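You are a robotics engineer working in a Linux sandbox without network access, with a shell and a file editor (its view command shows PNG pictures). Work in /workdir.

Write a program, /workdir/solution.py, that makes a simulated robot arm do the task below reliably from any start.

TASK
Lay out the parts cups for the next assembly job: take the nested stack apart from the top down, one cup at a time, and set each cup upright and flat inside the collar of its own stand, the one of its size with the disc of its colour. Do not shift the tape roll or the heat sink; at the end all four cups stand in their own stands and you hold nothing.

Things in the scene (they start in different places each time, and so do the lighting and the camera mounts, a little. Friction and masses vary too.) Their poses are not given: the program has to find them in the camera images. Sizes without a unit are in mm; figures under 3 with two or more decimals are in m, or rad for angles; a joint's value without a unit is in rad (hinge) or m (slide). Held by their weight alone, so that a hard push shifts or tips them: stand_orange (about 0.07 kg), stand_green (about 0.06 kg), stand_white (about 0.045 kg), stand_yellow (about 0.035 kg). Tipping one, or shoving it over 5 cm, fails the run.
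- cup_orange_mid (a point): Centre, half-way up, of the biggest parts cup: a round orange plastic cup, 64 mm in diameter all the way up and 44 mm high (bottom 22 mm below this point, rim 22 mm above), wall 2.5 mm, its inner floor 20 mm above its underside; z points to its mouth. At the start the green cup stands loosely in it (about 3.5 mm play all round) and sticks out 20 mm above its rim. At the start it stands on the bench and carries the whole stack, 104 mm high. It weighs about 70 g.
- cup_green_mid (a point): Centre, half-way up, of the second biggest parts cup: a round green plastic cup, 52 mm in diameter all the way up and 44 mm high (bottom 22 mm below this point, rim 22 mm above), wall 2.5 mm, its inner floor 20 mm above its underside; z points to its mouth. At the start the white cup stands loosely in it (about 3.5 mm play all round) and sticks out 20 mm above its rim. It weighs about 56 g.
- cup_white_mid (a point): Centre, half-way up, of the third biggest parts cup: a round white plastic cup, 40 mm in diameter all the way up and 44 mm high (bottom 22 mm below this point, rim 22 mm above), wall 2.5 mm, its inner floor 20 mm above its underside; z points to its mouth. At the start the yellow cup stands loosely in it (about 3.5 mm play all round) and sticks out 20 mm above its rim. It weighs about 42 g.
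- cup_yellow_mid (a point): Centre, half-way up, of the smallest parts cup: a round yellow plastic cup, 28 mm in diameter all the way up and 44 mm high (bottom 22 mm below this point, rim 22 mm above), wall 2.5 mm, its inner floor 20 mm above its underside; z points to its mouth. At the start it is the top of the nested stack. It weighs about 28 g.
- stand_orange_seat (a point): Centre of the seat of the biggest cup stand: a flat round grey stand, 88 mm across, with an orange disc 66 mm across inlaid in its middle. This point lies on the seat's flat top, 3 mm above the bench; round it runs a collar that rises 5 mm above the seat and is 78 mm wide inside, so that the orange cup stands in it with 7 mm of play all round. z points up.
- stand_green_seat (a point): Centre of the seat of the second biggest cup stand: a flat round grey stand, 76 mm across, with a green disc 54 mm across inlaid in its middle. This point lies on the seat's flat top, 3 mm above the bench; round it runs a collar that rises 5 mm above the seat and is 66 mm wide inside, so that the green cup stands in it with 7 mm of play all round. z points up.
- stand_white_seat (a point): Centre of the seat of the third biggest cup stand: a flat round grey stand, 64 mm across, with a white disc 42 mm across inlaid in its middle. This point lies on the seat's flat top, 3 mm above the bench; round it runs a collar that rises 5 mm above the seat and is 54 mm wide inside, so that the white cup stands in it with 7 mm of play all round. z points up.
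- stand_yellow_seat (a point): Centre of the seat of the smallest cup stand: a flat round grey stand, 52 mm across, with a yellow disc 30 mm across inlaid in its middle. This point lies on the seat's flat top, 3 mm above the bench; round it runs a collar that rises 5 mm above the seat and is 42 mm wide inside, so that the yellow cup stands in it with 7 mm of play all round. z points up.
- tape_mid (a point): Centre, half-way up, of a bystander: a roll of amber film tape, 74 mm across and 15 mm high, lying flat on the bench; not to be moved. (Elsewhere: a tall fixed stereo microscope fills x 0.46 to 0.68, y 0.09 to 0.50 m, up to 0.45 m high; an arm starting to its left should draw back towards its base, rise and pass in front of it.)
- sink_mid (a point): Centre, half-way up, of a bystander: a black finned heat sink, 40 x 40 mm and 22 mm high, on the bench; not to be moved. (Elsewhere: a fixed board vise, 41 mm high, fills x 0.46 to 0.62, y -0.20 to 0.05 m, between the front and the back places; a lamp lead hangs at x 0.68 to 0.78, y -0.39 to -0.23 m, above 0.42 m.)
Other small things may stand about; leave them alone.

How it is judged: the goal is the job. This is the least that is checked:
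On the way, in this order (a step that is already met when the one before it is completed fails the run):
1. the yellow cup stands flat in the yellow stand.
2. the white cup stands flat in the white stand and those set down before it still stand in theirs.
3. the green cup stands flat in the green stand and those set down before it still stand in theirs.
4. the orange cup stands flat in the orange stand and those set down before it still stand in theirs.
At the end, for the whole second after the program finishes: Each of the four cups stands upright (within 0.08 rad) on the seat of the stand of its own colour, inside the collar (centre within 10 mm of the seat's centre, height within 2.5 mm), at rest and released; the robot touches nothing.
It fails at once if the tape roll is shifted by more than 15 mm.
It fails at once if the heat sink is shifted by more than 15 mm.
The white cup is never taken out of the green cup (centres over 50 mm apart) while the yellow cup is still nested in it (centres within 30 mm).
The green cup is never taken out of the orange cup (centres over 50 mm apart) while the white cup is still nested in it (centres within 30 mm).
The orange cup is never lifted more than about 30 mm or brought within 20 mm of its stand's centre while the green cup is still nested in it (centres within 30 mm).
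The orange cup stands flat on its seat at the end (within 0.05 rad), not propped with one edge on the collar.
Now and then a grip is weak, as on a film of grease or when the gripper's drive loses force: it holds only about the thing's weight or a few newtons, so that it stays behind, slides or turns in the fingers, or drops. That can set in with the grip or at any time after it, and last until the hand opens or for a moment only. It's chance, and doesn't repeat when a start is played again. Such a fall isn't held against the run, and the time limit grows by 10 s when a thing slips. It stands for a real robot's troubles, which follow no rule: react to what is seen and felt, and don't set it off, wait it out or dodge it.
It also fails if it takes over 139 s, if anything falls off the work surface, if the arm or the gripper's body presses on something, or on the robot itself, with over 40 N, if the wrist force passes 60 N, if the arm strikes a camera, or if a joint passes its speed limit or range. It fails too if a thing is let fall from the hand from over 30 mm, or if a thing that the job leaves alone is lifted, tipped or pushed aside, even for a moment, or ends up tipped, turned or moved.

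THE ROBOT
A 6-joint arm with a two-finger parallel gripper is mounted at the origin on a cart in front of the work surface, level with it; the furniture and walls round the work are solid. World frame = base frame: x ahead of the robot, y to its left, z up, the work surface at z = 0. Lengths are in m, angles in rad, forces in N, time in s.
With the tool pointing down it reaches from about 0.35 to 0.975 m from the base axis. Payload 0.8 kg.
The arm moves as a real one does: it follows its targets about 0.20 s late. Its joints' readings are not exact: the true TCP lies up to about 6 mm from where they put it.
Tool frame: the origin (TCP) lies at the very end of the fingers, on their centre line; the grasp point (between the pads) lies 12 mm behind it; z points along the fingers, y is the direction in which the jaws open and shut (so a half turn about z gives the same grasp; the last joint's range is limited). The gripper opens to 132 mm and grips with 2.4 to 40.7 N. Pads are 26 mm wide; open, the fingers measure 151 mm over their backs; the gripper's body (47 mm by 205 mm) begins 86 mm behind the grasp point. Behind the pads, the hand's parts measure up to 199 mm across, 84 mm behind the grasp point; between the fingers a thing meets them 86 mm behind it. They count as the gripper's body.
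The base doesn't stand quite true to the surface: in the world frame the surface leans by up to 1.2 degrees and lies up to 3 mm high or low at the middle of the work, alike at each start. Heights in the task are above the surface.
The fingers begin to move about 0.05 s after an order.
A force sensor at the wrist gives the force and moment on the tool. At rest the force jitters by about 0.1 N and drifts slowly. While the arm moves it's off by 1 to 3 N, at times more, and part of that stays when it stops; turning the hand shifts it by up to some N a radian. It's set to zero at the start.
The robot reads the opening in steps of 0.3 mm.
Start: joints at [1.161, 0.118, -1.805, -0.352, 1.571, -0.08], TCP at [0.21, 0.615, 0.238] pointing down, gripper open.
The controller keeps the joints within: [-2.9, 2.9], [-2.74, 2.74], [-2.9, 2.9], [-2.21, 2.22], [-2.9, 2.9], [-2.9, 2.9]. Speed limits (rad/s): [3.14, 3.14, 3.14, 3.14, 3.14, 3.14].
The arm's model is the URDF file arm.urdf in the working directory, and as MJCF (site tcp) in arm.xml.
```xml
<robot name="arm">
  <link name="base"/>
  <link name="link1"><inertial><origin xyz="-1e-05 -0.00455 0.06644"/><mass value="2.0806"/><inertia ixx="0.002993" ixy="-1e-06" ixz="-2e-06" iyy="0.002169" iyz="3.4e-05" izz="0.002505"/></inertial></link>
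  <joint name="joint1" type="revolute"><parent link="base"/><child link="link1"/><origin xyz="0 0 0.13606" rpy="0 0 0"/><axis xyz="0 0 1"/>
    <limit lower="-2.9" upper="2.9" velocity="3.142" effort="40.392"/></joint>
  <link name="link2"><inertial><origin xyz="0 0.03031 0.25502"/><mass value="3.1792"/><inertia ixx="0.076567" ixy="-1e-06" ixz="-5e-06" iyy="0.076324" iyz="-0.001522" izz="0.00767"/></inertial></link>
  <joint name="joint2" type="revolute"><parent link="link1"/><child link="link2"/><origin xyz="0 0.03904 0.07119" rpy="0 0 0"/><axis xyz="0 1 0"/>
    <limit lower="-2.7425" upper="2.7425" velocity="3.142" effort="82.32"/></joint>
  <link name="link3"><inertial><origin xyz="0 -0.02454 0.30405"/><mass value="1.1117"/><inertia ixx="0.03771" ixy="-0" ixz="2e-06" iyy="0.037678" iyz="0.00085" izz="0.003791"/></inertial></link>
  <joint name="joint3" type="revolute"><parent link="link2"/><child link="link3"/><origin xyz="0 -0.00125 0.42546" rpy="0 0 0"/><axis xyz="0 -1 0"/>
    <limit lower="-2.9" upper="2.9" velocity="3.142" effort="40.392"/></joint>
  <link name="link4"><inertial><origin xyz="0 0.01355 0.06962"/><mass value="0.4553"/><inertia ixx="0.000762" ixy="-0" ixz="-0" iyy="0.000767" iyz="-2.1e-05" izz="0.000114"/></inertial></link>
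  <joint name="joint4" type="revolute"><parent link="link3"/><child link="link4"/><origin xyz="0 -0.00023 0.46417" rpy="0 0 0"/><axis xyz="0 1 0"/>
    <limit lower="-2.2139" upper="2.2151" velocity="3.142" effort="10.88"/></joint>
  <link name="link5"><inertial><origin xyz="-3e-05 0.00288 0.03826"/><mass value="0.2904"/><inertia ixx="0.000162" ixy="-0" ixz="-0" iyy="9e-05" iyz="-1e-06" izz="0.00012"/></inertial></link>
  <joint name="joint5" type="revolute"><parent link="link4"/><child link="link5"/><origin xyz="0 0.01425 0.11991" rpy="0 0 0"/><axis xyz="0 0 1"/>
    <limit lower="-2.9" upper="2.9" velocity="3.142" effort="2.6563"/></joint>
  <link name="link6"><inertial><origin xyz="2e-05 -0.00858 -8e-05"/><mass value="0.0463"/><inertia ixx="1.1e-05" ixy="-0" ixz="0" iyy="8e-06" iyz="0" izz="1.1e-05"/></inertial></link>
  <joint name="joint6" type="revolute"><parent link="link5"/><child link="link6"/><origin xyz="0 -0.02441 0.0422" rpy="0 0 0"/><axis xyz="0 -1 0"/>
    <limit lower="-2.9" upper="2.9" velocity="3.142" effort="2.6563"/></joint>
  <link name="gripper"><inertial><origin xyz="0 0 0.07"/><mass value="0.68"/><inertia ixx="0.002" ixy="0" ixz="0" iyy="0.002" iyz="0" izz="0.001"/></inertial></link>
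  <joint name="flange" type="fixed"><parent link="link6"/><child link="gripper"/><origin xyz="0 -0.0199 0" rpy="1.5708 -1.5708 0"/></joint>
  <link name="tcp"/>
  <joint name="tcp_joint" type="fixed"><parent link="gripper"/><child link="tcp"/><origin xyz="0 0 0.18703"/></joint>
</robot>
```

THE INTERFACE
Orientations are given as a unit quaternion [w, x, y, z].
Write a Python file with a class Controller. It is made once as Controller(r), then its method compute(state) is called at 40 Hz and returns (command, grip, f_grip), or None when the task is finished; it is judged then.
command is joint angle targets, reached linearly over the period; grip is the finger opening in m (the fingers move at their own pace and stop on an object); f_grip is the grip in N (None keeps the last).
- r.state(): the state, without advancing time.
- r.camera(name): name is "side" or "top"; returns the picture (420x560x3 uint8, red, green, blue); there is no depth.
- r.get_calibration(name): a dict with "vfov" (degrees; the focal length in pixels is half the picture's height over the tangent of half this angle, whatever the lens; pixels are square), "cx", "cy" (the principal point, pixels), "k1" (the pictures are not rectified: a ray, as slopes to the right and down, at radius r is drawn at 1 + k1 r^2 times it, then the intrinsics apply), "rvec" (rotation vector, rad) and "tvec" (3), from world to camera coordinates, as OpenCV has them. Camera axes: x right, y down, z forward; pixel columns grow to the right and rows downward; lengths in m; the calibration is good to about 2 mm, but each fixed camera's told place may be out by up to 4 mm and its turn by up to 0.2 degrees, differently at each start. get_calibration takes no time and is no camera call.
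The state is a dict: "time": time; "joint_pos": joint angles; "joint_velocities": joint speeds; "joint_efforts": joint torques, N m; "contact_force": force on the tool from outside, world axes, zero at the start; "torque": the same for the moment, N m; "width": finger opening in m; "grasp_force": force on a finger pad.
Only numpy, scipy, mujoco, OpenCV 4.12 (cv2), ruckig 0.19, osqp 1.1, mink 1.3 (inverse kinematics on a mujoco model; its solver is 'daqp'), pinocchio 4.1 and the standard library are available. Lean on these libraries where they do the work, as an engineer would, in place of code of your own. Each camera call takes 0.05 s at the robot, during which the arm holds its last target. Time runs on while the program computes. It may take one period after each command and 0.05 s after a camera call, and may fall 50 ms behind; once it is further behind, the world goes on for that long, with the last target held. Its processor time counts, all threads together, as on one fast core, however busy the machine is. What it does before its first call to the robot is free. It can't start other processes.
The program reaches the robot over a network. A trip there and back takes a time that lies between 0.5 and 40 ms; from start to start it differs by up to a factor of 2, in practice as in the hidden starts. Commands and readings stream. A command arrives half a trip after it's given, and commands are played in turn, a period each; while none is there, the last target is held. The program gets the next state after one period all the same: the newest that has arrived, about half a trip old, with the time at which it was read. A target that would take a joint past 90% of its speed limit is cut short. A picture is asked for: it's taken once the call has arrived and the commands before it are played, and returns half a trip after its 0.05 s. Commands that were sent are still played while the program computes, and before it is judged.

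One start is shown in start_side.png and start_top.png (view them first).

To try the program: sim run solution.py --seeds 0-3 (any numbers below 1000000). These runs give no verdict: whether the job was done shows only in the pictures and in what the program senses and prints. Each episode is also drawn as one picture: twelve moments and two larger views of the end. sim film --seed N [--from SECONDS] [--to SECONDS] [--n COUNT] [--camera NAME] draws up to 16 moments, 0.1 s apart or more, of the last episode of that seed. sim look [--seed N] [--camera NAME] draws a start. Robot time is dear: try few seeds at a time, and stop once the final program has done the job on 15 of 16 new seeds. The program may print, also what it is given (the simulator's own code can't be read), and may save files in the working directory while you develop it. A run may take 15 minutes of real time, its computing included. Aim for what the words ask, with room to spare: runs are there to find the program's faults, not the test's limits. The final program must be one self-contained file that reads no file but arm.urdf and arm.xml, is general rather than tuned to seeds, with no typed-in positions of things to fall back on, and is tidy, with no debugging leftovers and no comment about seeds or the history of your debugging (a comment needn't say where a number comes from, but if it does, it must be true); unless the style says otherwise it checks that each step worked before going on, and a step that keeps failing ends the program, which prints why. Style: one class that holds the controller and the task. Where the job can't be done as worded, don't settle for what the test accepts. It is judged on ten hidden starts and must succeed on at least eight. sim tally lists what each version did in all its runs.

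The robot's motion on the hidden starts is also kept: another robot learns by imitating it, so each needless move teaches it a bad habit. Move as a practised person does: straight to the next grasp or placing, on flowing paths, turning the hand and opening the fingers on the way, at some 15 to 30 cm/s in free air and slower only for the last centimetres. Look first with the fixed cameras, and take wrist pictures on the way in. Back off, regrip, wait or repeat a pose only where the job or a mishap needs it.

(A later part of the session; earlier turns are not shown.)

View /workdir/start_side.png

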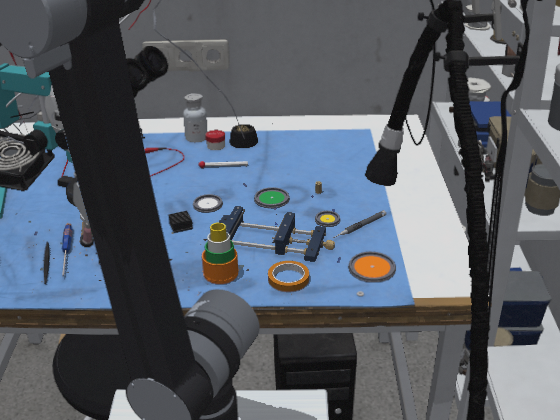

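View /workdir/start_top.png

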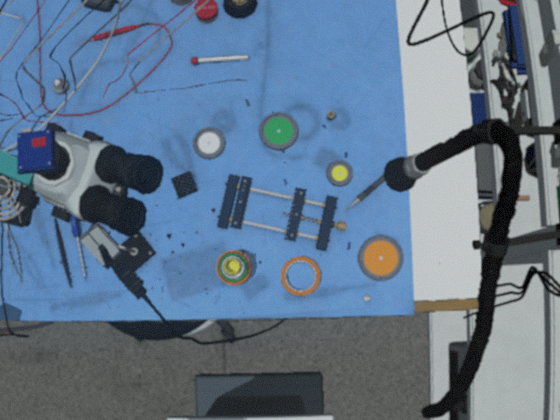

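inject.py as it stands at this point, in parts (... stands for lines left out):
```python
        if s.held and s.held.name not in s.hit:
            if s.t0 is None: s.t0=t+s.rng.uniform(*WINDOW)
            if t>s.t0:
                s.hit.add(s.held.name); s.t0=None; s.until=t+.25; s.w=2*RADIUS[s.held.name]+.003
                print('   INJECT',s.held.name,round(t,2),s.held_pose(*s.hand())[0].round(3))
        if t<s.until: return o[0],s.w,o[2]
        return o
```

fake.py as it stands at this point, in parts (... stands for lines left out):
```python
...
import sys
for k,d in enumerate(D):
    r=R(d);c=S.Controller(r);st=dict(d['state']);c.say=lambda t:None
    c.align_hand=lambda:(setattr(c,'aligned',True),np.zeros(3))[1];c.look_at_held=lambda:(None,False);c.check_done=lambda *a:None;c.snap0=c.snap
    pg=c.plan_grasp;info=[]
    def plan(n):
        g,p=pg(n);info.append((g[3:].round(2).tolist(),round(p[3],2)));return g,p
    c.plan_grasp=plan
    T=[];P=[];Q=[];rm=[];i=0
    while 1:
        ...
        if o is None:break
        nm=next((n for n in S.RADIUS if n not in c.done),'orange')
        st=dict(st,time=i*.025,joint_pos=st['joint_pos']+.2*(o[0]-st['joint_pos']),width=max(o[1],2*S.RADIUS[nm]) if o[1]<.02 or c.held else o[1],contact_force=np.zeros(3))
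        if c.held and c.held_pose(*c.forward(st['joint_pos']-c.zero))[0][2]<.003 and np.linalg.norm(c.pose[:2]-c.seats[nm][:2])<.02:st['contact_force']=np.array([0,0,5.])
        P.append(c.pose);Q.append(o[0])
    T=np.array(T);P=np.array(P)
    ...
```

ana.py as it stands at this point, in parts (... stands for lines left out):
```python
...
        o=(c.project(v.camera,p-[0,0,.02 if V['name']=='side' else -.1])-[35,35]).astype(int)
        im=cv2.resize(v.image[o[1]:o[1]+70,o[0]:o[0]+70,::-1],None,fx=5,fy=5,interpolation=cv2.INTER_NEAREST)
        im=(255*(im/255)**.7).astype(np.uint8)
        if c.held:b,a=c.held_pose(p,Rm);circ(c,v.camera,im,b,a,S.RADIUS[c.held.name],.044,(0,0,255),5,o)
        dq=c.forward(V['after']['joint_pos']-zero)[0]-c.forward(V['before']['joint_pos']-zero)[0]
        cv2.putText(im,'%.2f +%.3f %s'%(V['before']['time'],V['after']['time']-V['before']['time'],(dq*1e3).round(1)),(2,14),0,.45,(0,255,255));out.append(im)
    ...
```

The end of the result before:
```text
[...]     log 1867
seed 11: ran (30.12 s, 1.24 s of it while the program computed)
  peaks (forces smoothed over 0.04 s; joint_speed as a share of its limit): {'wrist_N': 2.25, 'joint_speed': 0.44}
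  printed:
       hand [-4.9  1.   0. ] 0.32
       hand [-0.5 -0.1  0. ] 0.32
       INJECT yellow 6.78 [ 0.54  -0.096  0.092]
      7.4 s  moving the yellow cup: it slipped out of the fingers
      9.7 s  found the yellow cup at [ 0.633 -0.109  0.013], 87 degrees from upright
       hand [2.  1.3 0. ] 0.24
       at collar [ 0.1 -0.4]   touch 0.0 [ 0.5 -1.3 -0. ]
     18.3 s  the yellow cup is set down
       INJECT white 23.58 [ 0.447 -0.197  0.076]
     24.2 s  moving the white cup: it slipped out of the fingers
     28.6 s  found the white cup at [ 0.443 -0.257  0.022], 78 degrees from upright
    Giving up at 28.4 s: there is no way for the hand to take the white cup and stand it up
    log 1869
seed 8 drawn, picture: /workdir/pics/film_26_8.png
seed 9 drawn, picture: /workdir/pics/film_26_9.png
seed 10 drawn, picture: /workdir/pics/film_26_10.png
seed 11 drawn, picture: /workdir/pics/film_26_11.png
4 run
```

```bash
cd /workdir; cat >> ana.py <<'E'
def surveys(ids,fn,refit=True):
    out=[]
    for i in ids:
        L,VV,zero,cal=load(i);last=-9
        for A,B in zip(VV[2:],VV[3:]):
            if A['name']=='top' and B['name']=='side' and B['before']['time']-A['before']['time']<.15 and A['before']['time']-last>2:
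                last=A['before']['time'];c,side=ctl(B,zero,cal);top=ctl(A,zero,cal)[1];top.camera=c.cameras['top']
                c.first_views=[ctl(V,zero,cal)[1] for V in VV[:2]]
                n=c.next_cup();f=c.locate(n,[top,side]);ims=[]
                if f is None:print(i,last,'none');continue
                sc=[float(c.cylinder_score(v,n,f[0][None],f[1],S.RADIUS[n],.044)[0]) for v in(top,side)]
                for v in(top,side):
                    o=(c.project(v.camera,c.middle(*f))-[30,30]).astype(int)
                    im=cv2.resize(v.image[o[1]:o[1]+60,o[0]:o[0]+60,::-1],None,fx=5,fy=5,interpolation=cv2.INTER_NEAREST);im=(255*(im/255)**.8).astype(np.uint8);j=im.copy()
                    circ(c,v.camera,j,f[0],f[1],S.RADIUS[n],0,(255,0,0),5,o);circ(c,v.camera,j,f[0]+.044*f[1],f[1],S.RADIUS[n],0,(0,0,255),5,o);ims.append(cv2.addWeighted(im,.5,j,.5,0))
                cv2.putText(ims[0],'%d %.1f %.2f %.2f'%(i,last,*sc),(2,14),0,.5,(0,255,255));out.append(np.hstack(ims))
    while len(out)%3:out.append(0*out[0])
    cv2.imwrite(fn,np.vstack([np.hstack(out[k:k+3]) for k in range(0,len(out),3)]))
E
python -c "
from ana import *
surveys([1866,1868,1867,1869],'a.png');final([1866,1868,1867,1869],'b.png')"
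```

View /workdir/a.png

View /workdir/b.png

```text
1869 25.9083 none
```

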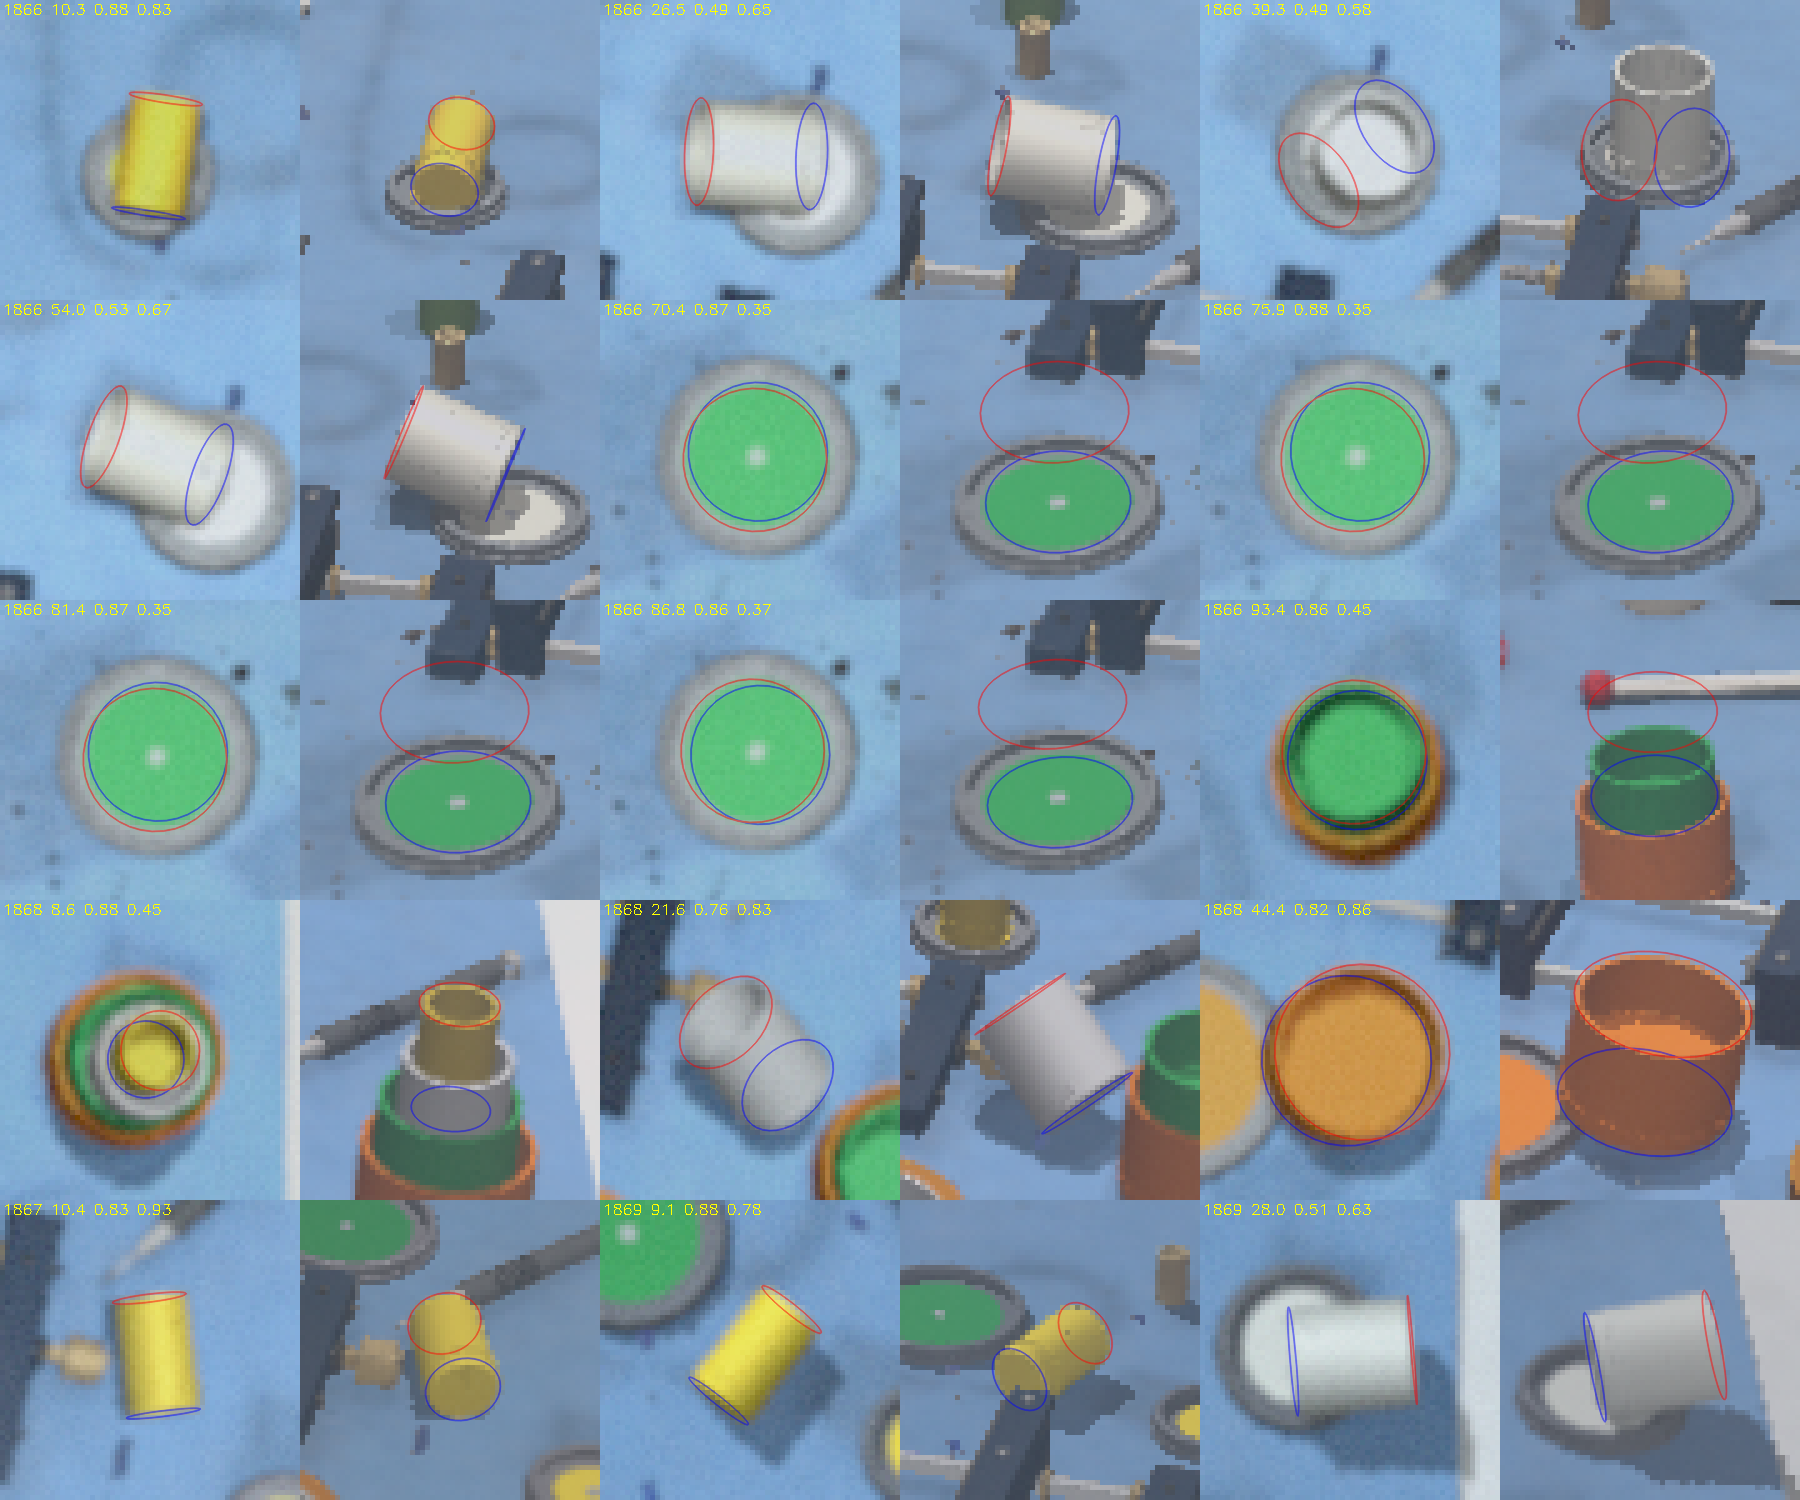

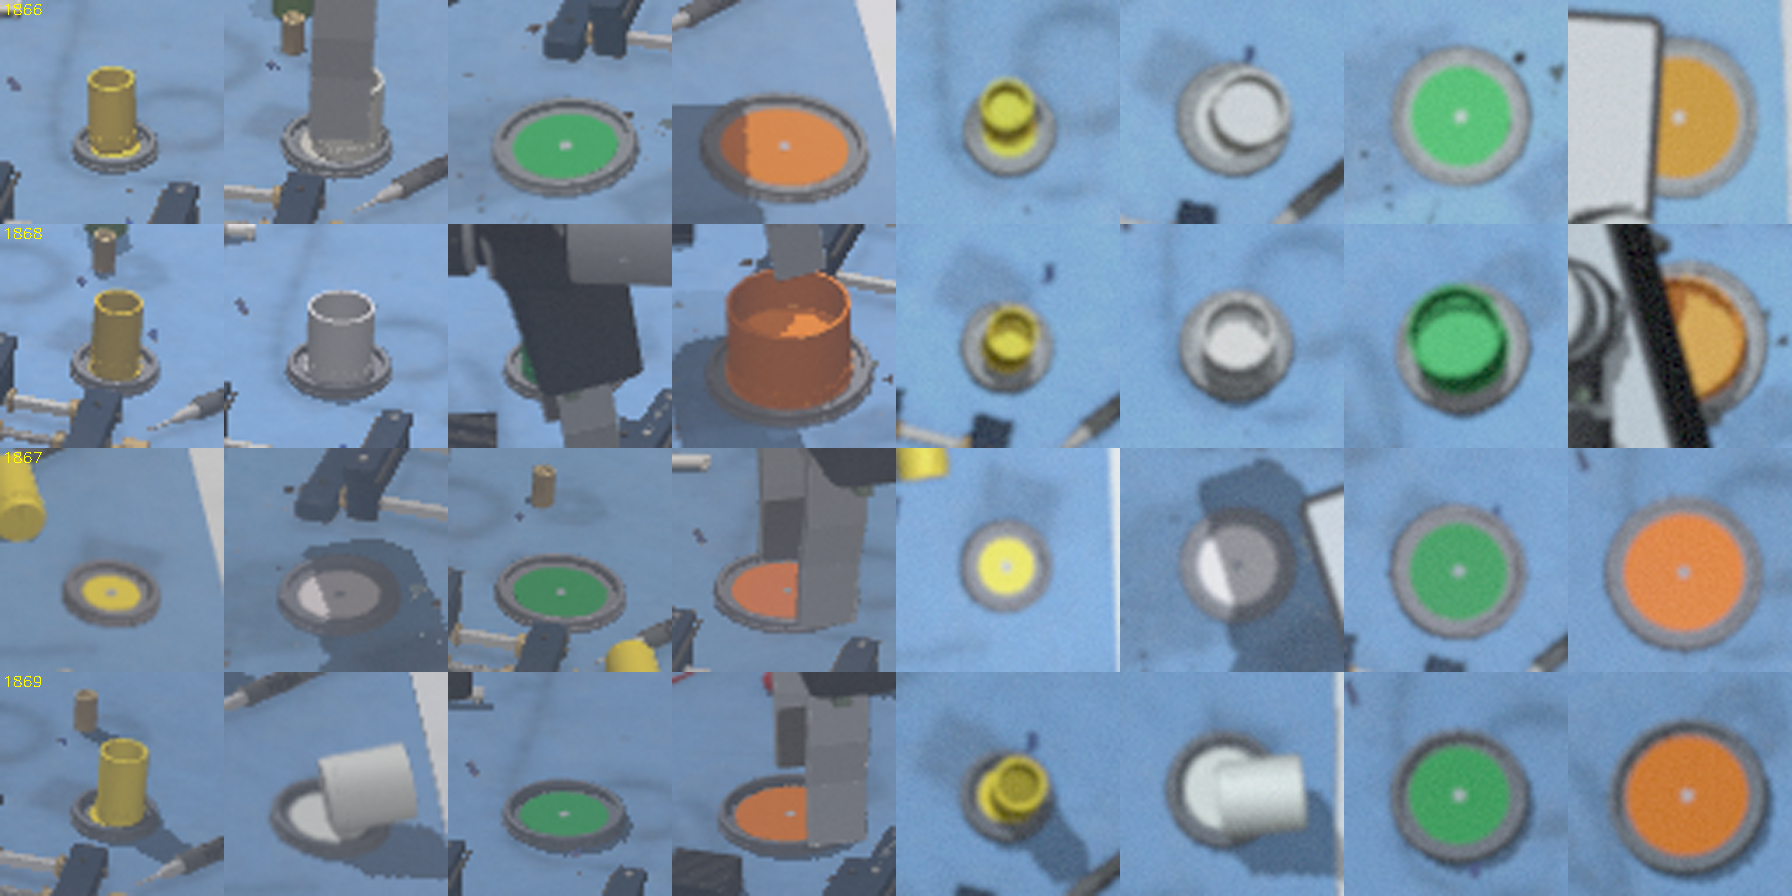

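```bash
cd /workdir; python - <<'E'
exec(open('patch.py').read())
rep("MAX_TRIES = 5","MAX_TRIES = 7")
rep('''        self.aligned = False
''','''        self.first_views = []       # the two pictures of the untouched scene
        self.alignments = 0         # how often the cameras have been tied to the hand
''')
rep("        if self.aligned:\n","        if self.alignments:\n")
rep("        self.aligned = True\n","        self.alignments += 1\n")
rep("        else:\n            self.align_hand()","        elif self.alignments < 2:\n            self.align_hand()")
between("    def transfer(self","    def reach(",'''    def transfer(self, name):
        """Move one cup to its stand.  Returns None, or why it needs another look."""
        tipped = self.cups[name][1][2] < np.cos(0.8)
        plan = self.plan_transfer(name)
        trouble = ((yield from self.reach(name, plan))
                   or (yield from self.take(name, plan))
                   or (yield from self.carry(name, plan))
                   or (yield from self.set_down(name, plan)))
        if trouble:
            return trouble
        if plan.spot is not None:
            return "laid it where there is room to stand it up"
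        if tipped:
            return "stood it up again, checking which way up it is"
        self.done.append(name)
        if len(self.done) < len(RADIUS):
            return None
        yield from self.rise(0.07)
        yield from self.settle(0.008)
        return self.check_done(self.snap("side"))

''')
rep('''    def reach(self, name, grasp):
        """Bring the open fingers round a cup."""
        above = raised(grasp, self.rise_to_clear(name, grasp))
        opening = self.opening(name)
''','''    def reach(self, name, plan):
        """Bring the open fingers round a cup."""
        grasp, opening = plan.grasp, plan.width + plan.slack
        above = raised(grasp, self.rise_to_clear(name, grasp))
''')
rep("    def take(self, name):","    def take(self, name, plan):")
rep('''        width = 2 * RADIUS[name]
        yield from self.settle(0.002)
        while self.grip > width:''','''        yield from self.settle(0.002)
        while self.grip > plan.width:''')
rep("abs(widths[-1] - width) > 0.003","abs(widths[-1] - plan.width) > 0.003")
rep("self.in_hand(name, *self.hand())","self.in_hand(name, plan.width, *self.hand())")
rep('''    def carry(self, name, place):
        """Lift the cup clear and bring it down over its stand."""
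        target = self.pose_to_stand(self.held, place[3])''','''    def carry(self, name, plan):
        """Lift the cup clear and bring it down over its place."""
        target = self.pose_to_put(self.held, plan.place[3], plan.spot)''')
between("    def set_down(","    def lower(",'''    def set_down(self, name, plan):
        """From just above its place: look at the cup, lower it until it touches, and let go."""
        if plan.spot is None and self.look_at_held()[1]:
            yield from self.follow([self.pose, raised(self.pose, HOVER - LOOK)], 2 * NEAR)
            yield from self.settle(0.002)
            if not self.dropped():
                self.held, moved = self.look_at_held()
                if moved:
                    self.say(f"the {name} cup has moved in the fingers; allowing for that")
        target = self.pose_to_put(self.held, self.pose[3], plan.spot)
        early = yield from self.lower(target)
        if self.dropped():
            return "it slipped out of the fingers on the way down"
        self.cups[name] = self.held_pose(self.held, target[:3], hand_rotation(target))
        yield from self.release()
        if early is None:
            return "it was not felt to touch down"
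        if abs(early) > 0.004:
            return f"it touched down {1000 * early:+.0f} mm from the expected height"
        return None

''')
rep("last_seen = self.held_pose(*self.hand())[0] if","last_seen = self.held_pose(self.held, *self.hand())[0] if")
between("        self.grip = max(self.grip, self.opening(name))","    def survey(",'''        self.grip = max(self.grip, 2 * RADIUS[name] + 0.018)
        bottom, axis = self.cups[name]
        near_its_start = np.linalg.norm((last_seen - bottom)[:2]) < 0.012
        if near_its_start and axis[2] > 0.99 and np.linalg.norm(bottom - self.seats[name]) > 0.03:
            yield from self.rise(max(bottom[2] + HEIGHT + 0.045 - self.pose[2], 0.002))
            yield from self.settle(0.005)
            found, quality = self.fit_rim(self.snap("side"), name, bottom, 0.007)
            if quality > 0.65:
                self.say(f"the {name} cup is still where it stood")
                self.cups[name] = (found, UP)
                return
        yield from self.survey(name, last_seen)

''')
rep('''        offset = bottom - self.seats[name]
        if np.hypot(*offset[:2]) < 0.005 and abs(offset[2]) < 0.003 and axis[2] > np.cos(0.1):''','''        offset = bottom - self.seats[name]
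        if np.hypot(*offset[:2]) < 0.0055 and abs(offset[2]) < 0.001 and axis[2] > 0.999:''')
rep('self.state["width"] < 2 * RADIUS[self.held.name] - 0.005','self.state["width"] < self.held.width - 0.005')
rep('''    def opening(self, name):
        return 2 * RADIUS[name] + 0.022

''','')
between("    def in_hand(","    @staticmethod\n    def within_wrist_range",'''    def in_hand(self, name, width, position, rotation):
        """A cup's pose in the tool frame, once the jaws have centred and squared it."""
        centre, axis = rotation.T @ (self.middle(*self.cups[name]) - position), rotation.T @ self.cups[name][1]
        axis = unit(axis * ([0, 1, 0] if abs(axis[1]) > 0.7 else [1, 0, 1]))
        return SimpleNamespace(name=name, width=width, axis=axis, bottom=centre * [1, 0, 1] - axis * HEIGHT / 2)

    @staticmethod
    def held_pose(held, position, rotation):
        return position + rotation @ held.bottom, rotation @ held.axis

    def pose_to_put(self, held, yaw, spot=None):
        """The hand pose with this yaw that stands a held cup on its seat, or lays it on a spot."""
        lean = np.arctan2(held.axis[0], -held.axis[2])
        if spot is None:
            point, goal = held.bottom, self.seats[held.name]
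        else:
            lean = 0.0 if held.axis[1] else lean - np.copysign(np.pi / 2, lean)
            point, goal = self.middle(held.bottom, held.axis), spot + RADIUS[held.name] * UP
        pose = np.array([0, 0, 0, yaw, lean])
        pose[:3] = goal - hand_rotation(pose) @ point
        return pose

    def grasps_upright(self, name):
        """Grasps round a standing cup's rim, the better first, as lists that differ only in yaw."""
        bottom, axis = self.cups[name]
        depth = 0.015 if self.host(name) else 0.018
        for lean in (0.0, 0.12, -0.12, 0.24, -0.24):
            tcp = bottom + axis * (HEIGHT - depth + 0.013 * abs(lean))
            yield [np.r_[tcp, yaw, lean] for yaw in self.yaws(tcp, self.pose[3])[:14]]

    def grasps_tipped(self, name, cup, leans, heights, end_to_end=False):
        """Grasps of a tipped cup at heights along it, the hand leaning towards its mouth."""
        bottom, axis = cup
        lowest = min(bottom[2], bottom[2] + HEIGHT * axis[2]) - RADIUS[name] * np.hypot(*axis[:2])
        heading = np.arctan2(axis[1], axis[0]) + (0 if end_to_end else np.pi / 2)
        yaws = sorted(heading + np.pi * np.arange(-3, 3), key=lambda yaw: abs(yaw - self.pose[3]))
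        for lean, height, yaw in itertools.product(leans, heights, yaws):
            if self.within_wrist_range(bottom, yaw):
                pose = np.r_[bottom + height * axis, yaw, lean * np.sign(np.cos(yaw - heading))]
                below_pad = PAD_DEPTH * np.cos(lean) + 0.013 * abs(np.sin(lean))
                pose[2] = max(pose[2], max(lowest, 0) + 0.004 + below_pad)
                pose[:3] += PAD_DEPTH * hand_rotation(pose)[:, 2]
                yield [pose]

''')
between("    def first_clear(","    def best_viewpoint(",'''    def first_clear(self, name, poses, opening, rise):
        """The first pose with room for the open hand, there and above it, or else the roomiest."""
        best = (-np.inf, None)
        for pose in poses:
            room = self.room([pose, raised(pose, rise)], opening, ignore=name).min()
            if room >= 0:
                return room, pose
            if room > best[0] + 0.001:
                best = (room, pose)
        return best

    def plan_transfer(self, name):
        """Choose how to take a cup and where to put it, keeping clear of everything else.

        A tipped cup is taken with the hand leaning and is righted by leaning back.  Where there
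        is no room for that, or it is upside down, it is first laid on a free spot.
        """
        cup, width = self.cups[name], 2 * RADIUS[name]
        tilt = np.arccos(cup[1][2])
        if tilt < 0.25:
            direct = self.grasps_upright(name)
        else:
            leans = [share * tilt for share in (0.5, 0.4, 0.6, 0.3, 0.7)] if tilt < 1.95 else []
            direct = self.grasps_tipped(name, cup, leans, (0.029, 0.038))
        plans = [self.best_plan(name, direct, width, self.place_on_seat)]
        if tilt > 0.9 and plans[-1].room < -0.002:
            leans = np.array([0, 0.3, -0.3, 0.6, -0.6]) if tilt < 1.95 else (tilt - np.pi / 2) * np.array([0.5, 0.3, 0.7])
            grasps = self.grasps_tipped(name, cup, leans, (0.020, 0.012, 0.032))
            plans.append(self.best_plan(name, grasps, width, self.place_on_spot))
        if 1.25 < tilt < 1.9 and plans[-1].room < -0.002:
            grasps = self.grasps_tipped(name, cup, [0.0], [HEIGHT / 2], end_to_end=True)
            plans.append(self.best_plan(name, grasps, HEIGHT, self.place_on_spot))
        plan = max(plans, key=lambda plan: plan.room)
        if plan.room <= TIGHTEST:
            raise RuntimeError(f"there is no room for the hand round the {name} cup")
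        return plan

    def best_plan(self, name, grasps, width, find_place):
        """The first of the grasps with room both to take the cup and to put it down, or the roomiest."""
        best = SimpleNamespace(room=TIGHTEST)
        grasps = list(grasps)
        for slack, poses in itertools.product((0.022, 0.012), grasps):
            room_to_take, grasp = self.first_clear(name, poses, width + slack, self.lift_to_clear(name) + 0.02)
            if room_to_take > best.room + 0.001:
                held = self.in_hand(name, width, grasp[:3], hand_rotation(grasp))
                room_to_put, place, spot = find_place(held, grasp)
                room = min(room_to_take, room_to_put)
                if room > best.room:
                    best = SimpleNamespace(room=room, grasp=grasp, width=width, slack=slack, place=place, spot=spot)
            if best.room >= -0.001:
                break
        return best

    def place_on_seat(self, held, grasp):
        places = [self.pose_to_put(held, yaw) for yaw in self.yaws(self.seats[held.name], grasp[3])]
        places = places if abs(places[0][4]) > 0.3 else places[:14]
        return *self.first_clear(held.name, places, held.width + 0.022, HOVER + 0.015), None

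    def place_on_spot(self, held, grasp):
        """The nearest free spot on the mat, and a way to lay the cup there, to stand it up from."""
        name = held.name
        things = [(seat, RADIUS[n] + STAND_RIM) for n, seat in self.seats.items()]
        things += [(self.middle(*cup), RADIUS[n]) for n, cup in self.cups.items() if n != name]
        things += [(bottom, radius) for bottom, radius, _ in self.clutter]
        spots = self.bench_grid(0.0, step=0.02)[4:-2, 5:-5].reshape(-1, 3)
        gaps = np.min([np.linalg.norm((spots - point)[:, :2], axis=1) - radius for point, radius in things], axis=0)
        spots = sorted(spots[gaps > 0.05], key=lambda spot: np.linalg.norm(spot - grasp[:3]))
        spots = (spot for spot in spots if self.furniture_distance(spot) > 0.05)
        for spot in itertools.islice(spots, 0, 18, 3):
            for yaw in self.yaws(spot, grasp[3])[::2]:
                place = self.pose_to_put(held, yaw, spot)
                cup = self.held_pose(held, place[:3], hand_rotation(place))
                regrasps = [poses[0] for poses in self.grasps_tipped(name, cup, [np.pi / 4], [0.029])]
                if all(self.first_clear(name, poses, held.width + 0.022, HOVER)[0] >= 0 for poses in (regrasps, [place])):
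                    return 0.0, place, spot
        return -1.0, None, None

''')
rep("MAX_CLUTTER = 10\n","MAX_CLUTTER = 10\nTIGHTEST = -0.008           # how far a plan may fall short of the wanted distances\n")
rep("SimpleNamespace(name=held.name, bottom=bottom[0], axis=axis[0])","SimpleNamespace(name=held.name, width=held.width, bottom=bottom[0], axis=axis[0])")
rep('''radius, height, ends=(0, 1)):
        """The mean step from a colour inside each cylinder's silhouette to another outside it.

        `ends` picks the bottom arc (0) and the top arc (1); the two sides always count.''','''radius, height, ends=(0, 1), solid=False):
        """The mean step from a colour inside each cylinder's silhouette to another outside it.

        `ends` picks the bottom arc (0) and the top arc (1); the two sides always count.
        With `solid`, any mat that shows inside the silhouette counts against it.''')
rep('''        return np.average(steps, axis=1,''','''        if solid:
            steps -= 0.8 * self.sample(view.maps["mat"], centre + 0.7 * (pixels - centre))
        return np.average(steps, axis=1,''')
i=s.index("    def locate(");j=s.index("    def colour_blobs(")
s=s[:i]+'''    def locate(self, name, views, near=None):
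        """A cup's pose, however it lies, from both pictures; None if it is not to be seen."""
        radius = RADIUS[name]
        views = [self.without_background(name, view, first) for view, first in zip(views, self.first_views)]

        def score(centres, axes):
            axes = np.broadcast_to(axes, centres.shape)
            fit = np.mean([self.cylinder_score(view, name, centres - axes * HEIGHT / 2, axes, radius, HEIGHT, solid=True)
                           for view in views], axis=0)
            lowest = centres[:, 2] - np.abs(axes[:, 2]) * HEIGHT / 2 - radius * np.hypot(axes[:, 0], axes[:, 1])
            return fit + 30 * np.minimum(lowest + 0.001, 0)

        def refine(centre, axis):
            across = np.linalg.svd(axis[None])[2][1:]
            x = np.r_[centre, 0, 0]
            for scale in (1, 1, 0.6, 0.4, 0.25):
                x, quality = search(lambda p: score(p[:, :3], unit(axis + p[:, 3:] @ across)), x,
                                    scale * np.array([0.003, 0.003, 0.003, 0.15, 0.15]), first=3, rounds=1)
            return quality, x[:3], unit(axis + x[3:] @ across)

        def standing_on(floor):
            """Flat on a known floor, which is preferred unless a free pose fits clearly better."""
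            z = floor[2] + HEIGHT / 2
            xy, quality = search(lambda p: score(np.c_[p, np.full(len(p), z)], UP), floor[:2], [0.006, 0.006])
            return quality + 0.05, np.r_[xy, z], UP

        larger = list(RADIUS)[list(RADIUS).index(name) + 1:]
        floors = [self.seats[name]] + [self.cups[other][0] + NEST_STEP * UP for other in larger[:1]]
        fits = [standing_on(floor) for floor in floors]
        if near:
            fits.append(refine(self.middle(*near), near[1]))
        if not near or max(fit[0] for fit in fits) < CUP_SEEN:
            angles = [(0, 0)] + [(tilt, turn * 2 * np.pi / n) for tilt, n, turns in
                                 ((0.5, 6, 6), (1.05, 10, 10), (np.pi / 2, 16, 8)) for turn in range(turns)]
            axes = Rotation.from_euler("yz", angles).apply(UP)
            shifts = np.array(list(itertools.product((-0.005, 0, 0.005), repeat=3)))
            starts = []
            for blob in self.colour_blobs(name, views):
                values = score(np.tile(blob + shifts, (len(axes), 1)), np.repeat(axes, len(shifts), axis=0))
                starts += [(row.max(), blob + shifts[row.argmax()], axis)
                           for row, axis in zip(values.reshape(len(axes), -1), axes)]
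            fits += [refine(*start[1:]) for start in sorted(starts, key=lambda start: -start[0])[:5]]
        quality, centre, axis = max(fits, key=lambda fit: fit[0])
        if quality < CUP_SEEN:
            return None
        if centre[2] < HEIGHT / 2 + 0.004 and abs(axis[2]) > np.cos(0.25):
            quality, centre, axis = max((quality, centre, axis), standing_on(centre * [1, 1, 0]), key=lambda fit: fit[0])
        axis = self.towards_mouth(name, views, centre, axis)
        return centre - axis * HEIGHT / 2, axis

    def without_background(self, name, view, first):
        """A copy of a view in which things of the cup's colour that were there all along are faint."""
        change = np.abs(cv2.GaussianBlur(view.image.astype(np.float32) - first.image, (0, 0), 0.6)).max(-1)
        weight = 0.3 + 0.7 * ramp(change, 7, 16)
        corners = self.stack_start + np.array(list(itertools.product((-0.03, 0.03), (-0.033, 0.033), (0, 0.105))))
        cv2.fillConvexPoly(weight, cv2.convexHull(self.project(view.camera, corners).astype(np.int32)), 1.0)
        return SimpleNamespace(camera=view.camera, maps={**view.maps, name: view.maps[name] * weight})

'''+s[j:]
rep("        self.find_clutter(top, side)","        self.stack_start = self.cups[\"orange\"][0]\n        self.find_clutter(top, side)")
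rep("        self.first_views = []  ","        self.stack_start = None\n        self.first_views = []  ")
rep("MAX_CLUTTER = 10\n","MAX_CLUTTER = 10\nCUP_SEEN = 0.38             # least outline score that counts as a cup\n")
i=s.index("        return axis * np.sign(axis[2])")
s=s[:i]+'''        radius = RADIUS[name]
        across = np.linalg.svd(axis[None])[2][1:]
        angle = np.linspace(0, 2 * np.pi, 32, endpoint=False)
        circle = np.c_[np.cos(angle), np.sin(angle)] @ across
        for view in views:
            facing = unit(view.camera.centre - centre) @ axis
            end = centre + np.sign(facing) * axis * HEIGHT / 2
            rings = np.linspace(0.2 * radius, radius - 0.002, 8)[:, None, None]
            pixels = self.project(view.camera, end + rings * circle)
            b = self.sample(view.maps["bright"], pixels)
            lo, mid, hi = np.percentile(b, [8, 50, 92])
            print("      mouth", name, "facing %.2f" % facing, "spread %.2f" % ((hi - lo) / mid), "up %.2f" % ((hi - mid) / mid), "az %.2f" % axis[2])
        return axis * np.sign(axis[2])
'''
open('solution.py','w').write(s)
for fn in('ana.py','inject.py','fake.py'):
    t=open(fn).read().replace("s.held_pose(*","s.held_pose(s.held,*").replace("c.held_pose(*","c.held_pose(c.held,*").replace("c.held_pose(p,","c.held_pose(c.held,p,").replace("s.w=2*RADIUS[s.held.name]+.003","s.w=s.held.width+.003")
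    t=t.replace("n=c.next_cup();f=","c.stack_start=VV[2]['cups']['orange'][0];n=c.next_cup();f=").replace("sc=[float(c.cylinder_score(v,n,f[0][None],f[1],S.RADIUS[n],.044)[0]) for v in(top,side)]","sc=[float(c.cylinder_score(c.without_background(n,v,w),n,f[0][None],f[1],S.RADIUS[n],.044,solid=True)[0]) for v,w in zip((top,side),c.first_views)];print(i,round(last,1),n,f[0].round(3),f[1].round(2),np.round(sc,2))")
    t=t.replace("setattr(c,'aligned',True)","setattr(c,'alignments',2)").replace("pg=c.plan_grasp","pg=c.plan_transfer").replace("c.plan_grasp=plan","c.plan_transfer=plan").replace("g,p=pg(n);info.append((g[3:].round(2).tolist(),round(p[3],2)));return g,p","p=pg(n);info.append((p.grasp[3:].round(2).tolist(),round(float(p.place[3]),2),round(float(p.room),3),p.slack));return p")
    open(fn,'w').write(t)
E
python -c "
from ana import *
surveys([1866,1868,1867,1869],'a.png')"
```

View /workdir/a.png

```text
      mouth yellow facing -0.12 spread 0.29 up 0.14 az 0.12
      mouth yellow facing -0.78 spread 0.15 up 0.14 az 0.12
1866 10.3 yellow [ 0.665 -0.077  0.017] [ 0.97 -0.2   0.12] [0.88 0.84]
      mouth white facing 0.24 spread 0.34 up 0.08 az 0.17
      mouth white facing 0.13 spread 0.41 up 0.17 az 0.17
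1866 26.5 white [ 0.611 -0.197  0.023] [0.04 0.99 0.17] [0.49 0.67]
      mouth white facing 0.90 spread 0.48 up 0.09 az 0.97
      mouth white facing 0.31 spread 0.52 up 0.46 az 0.97
1866 39.3 white [ 0.601 -0.192  0.005] [ 0.23 -0.09  0.97] [0.39 0.59]
      mouth white facing 0.30 spread 0.31 up 0.06 az 0.29
      mouth white facing -0.05 spread 0.52 up 0.44 az 0.29
1866 54.0 white [ 0.612 -0.191  0.022] [0.31 0.9  0.29] [0.55 0.69]
      mouth green facing 0.99 spread 0.39 up 0.02 az 0.99
      mouth green facing 0.62 spread 0.45 up 0.38 az 0.99
1866 70.4 green [0.687 0.05  0.018] [-0.15 -0.03  0.99] [0.93 0.47]
      mouth green facing 0.99 spread 0.39 up 0.02 az 0.99
      mouth green facing 0.62 spread 0.43 up 0.37 az 0.99
1866 75.9 green [0.687 0.05  0.018] [-0.15 -0.03  0.99] [0.94 0.47]
      mouth green facing 0.99 spread 0.38 up 0.02 az 0.99
      mouth green facing 0.62 spread 0.44 up 0.37 az 0.99
1866 81.4 green [0.687 0.05  0.018] [-0.15 -0.03  0.99] [0.92 0.47]
      mouth green facing 0.99 spread 0.39 up 0.02 az 0.99
      mouth green facing 0.62 spread 0.44 up 0.37 az 0.99
1866 86.8 green [0.687 0.05  0.018] [-0.15 -0.03  0.99] [0.93 0.47]
      mouth green facing 1.00 spread 0.43 up 0.02 az 0.99
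      mouth green facing 0.63 spread 0.45 up 0.38 az 0.99
1866 93.4 green [0.685 0.052 0.018] [-0.15 -0.06  0.99] [0.91 0.48]
      mouth yellow facing 0.99 spread 0.57 up 0.22 az 1.00
      mouth yellow facing 0.55 spread 0.52 up 0.48 az 1.00
1868 8.6 yellow [ 0.442 -0.26   0.06 ] [0. 0. 1.] [0.87 0.44]
      mouth white facing 0.69 spread 0.31 up 0.07 az 0.69
      mouth white facing 0.08 spread 0.29 up 0.12 az 0.69
1868 21.6 white [ 0.476 -0.218  0.013] [0.43 0.58 0.69] [0.76 0.88]
      mouth orange facing 0.99 spread 0.28 up 0.01 az 0.99
      mouth orange facing 0.58 spread 1.01 up 0.92 az 0.99
1868 44.4 orange [ 0.448 -0.045  0.005] [ 0.   -0.15  0.99] [0.86 0.85]
      mouth yellow facing -0.09 spread 0.13 up 0.05 az 0.00
      mouth yellow facing -0.81 spread 0.11 up 0.08 az 0.00
1867 10.4 yellow [ 0.488 -0.216  0.014] [1.   0.08 0.  ] [0.83 0.93]
      mouth yellow facing -0.13 spread 0.52 up 0.34 az 0.06
      mouth yellow facing -0.67 spread 0.34 up 0.04 az 0.06
1869 9.1 yellow [ 0.632 -0.109  0.014] [ 0.79 -0.61  0.06] [0.88 0.72]
      mouth white facing -0.04 spread 0.33 up 0.13 az -0.20
      mouth white facing 0.10 spread 0.31 up 0.18 az -0.20
1869 25.9 white [ 0.445 -0.257  0.022] [ 0.08 -0.98  0.2 ] [0.64 0.69]
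      mouth white facing -0.04 spread 0.34 up 0.14 az -0.20
      mouth white facing 0.10 spread 0.31 up 0.18 az -0.20
1869 28.0 white [ 0.445 -0.257  0.022] [ 0.08 -0.98  0.2 ] [0.63 0.69]
```

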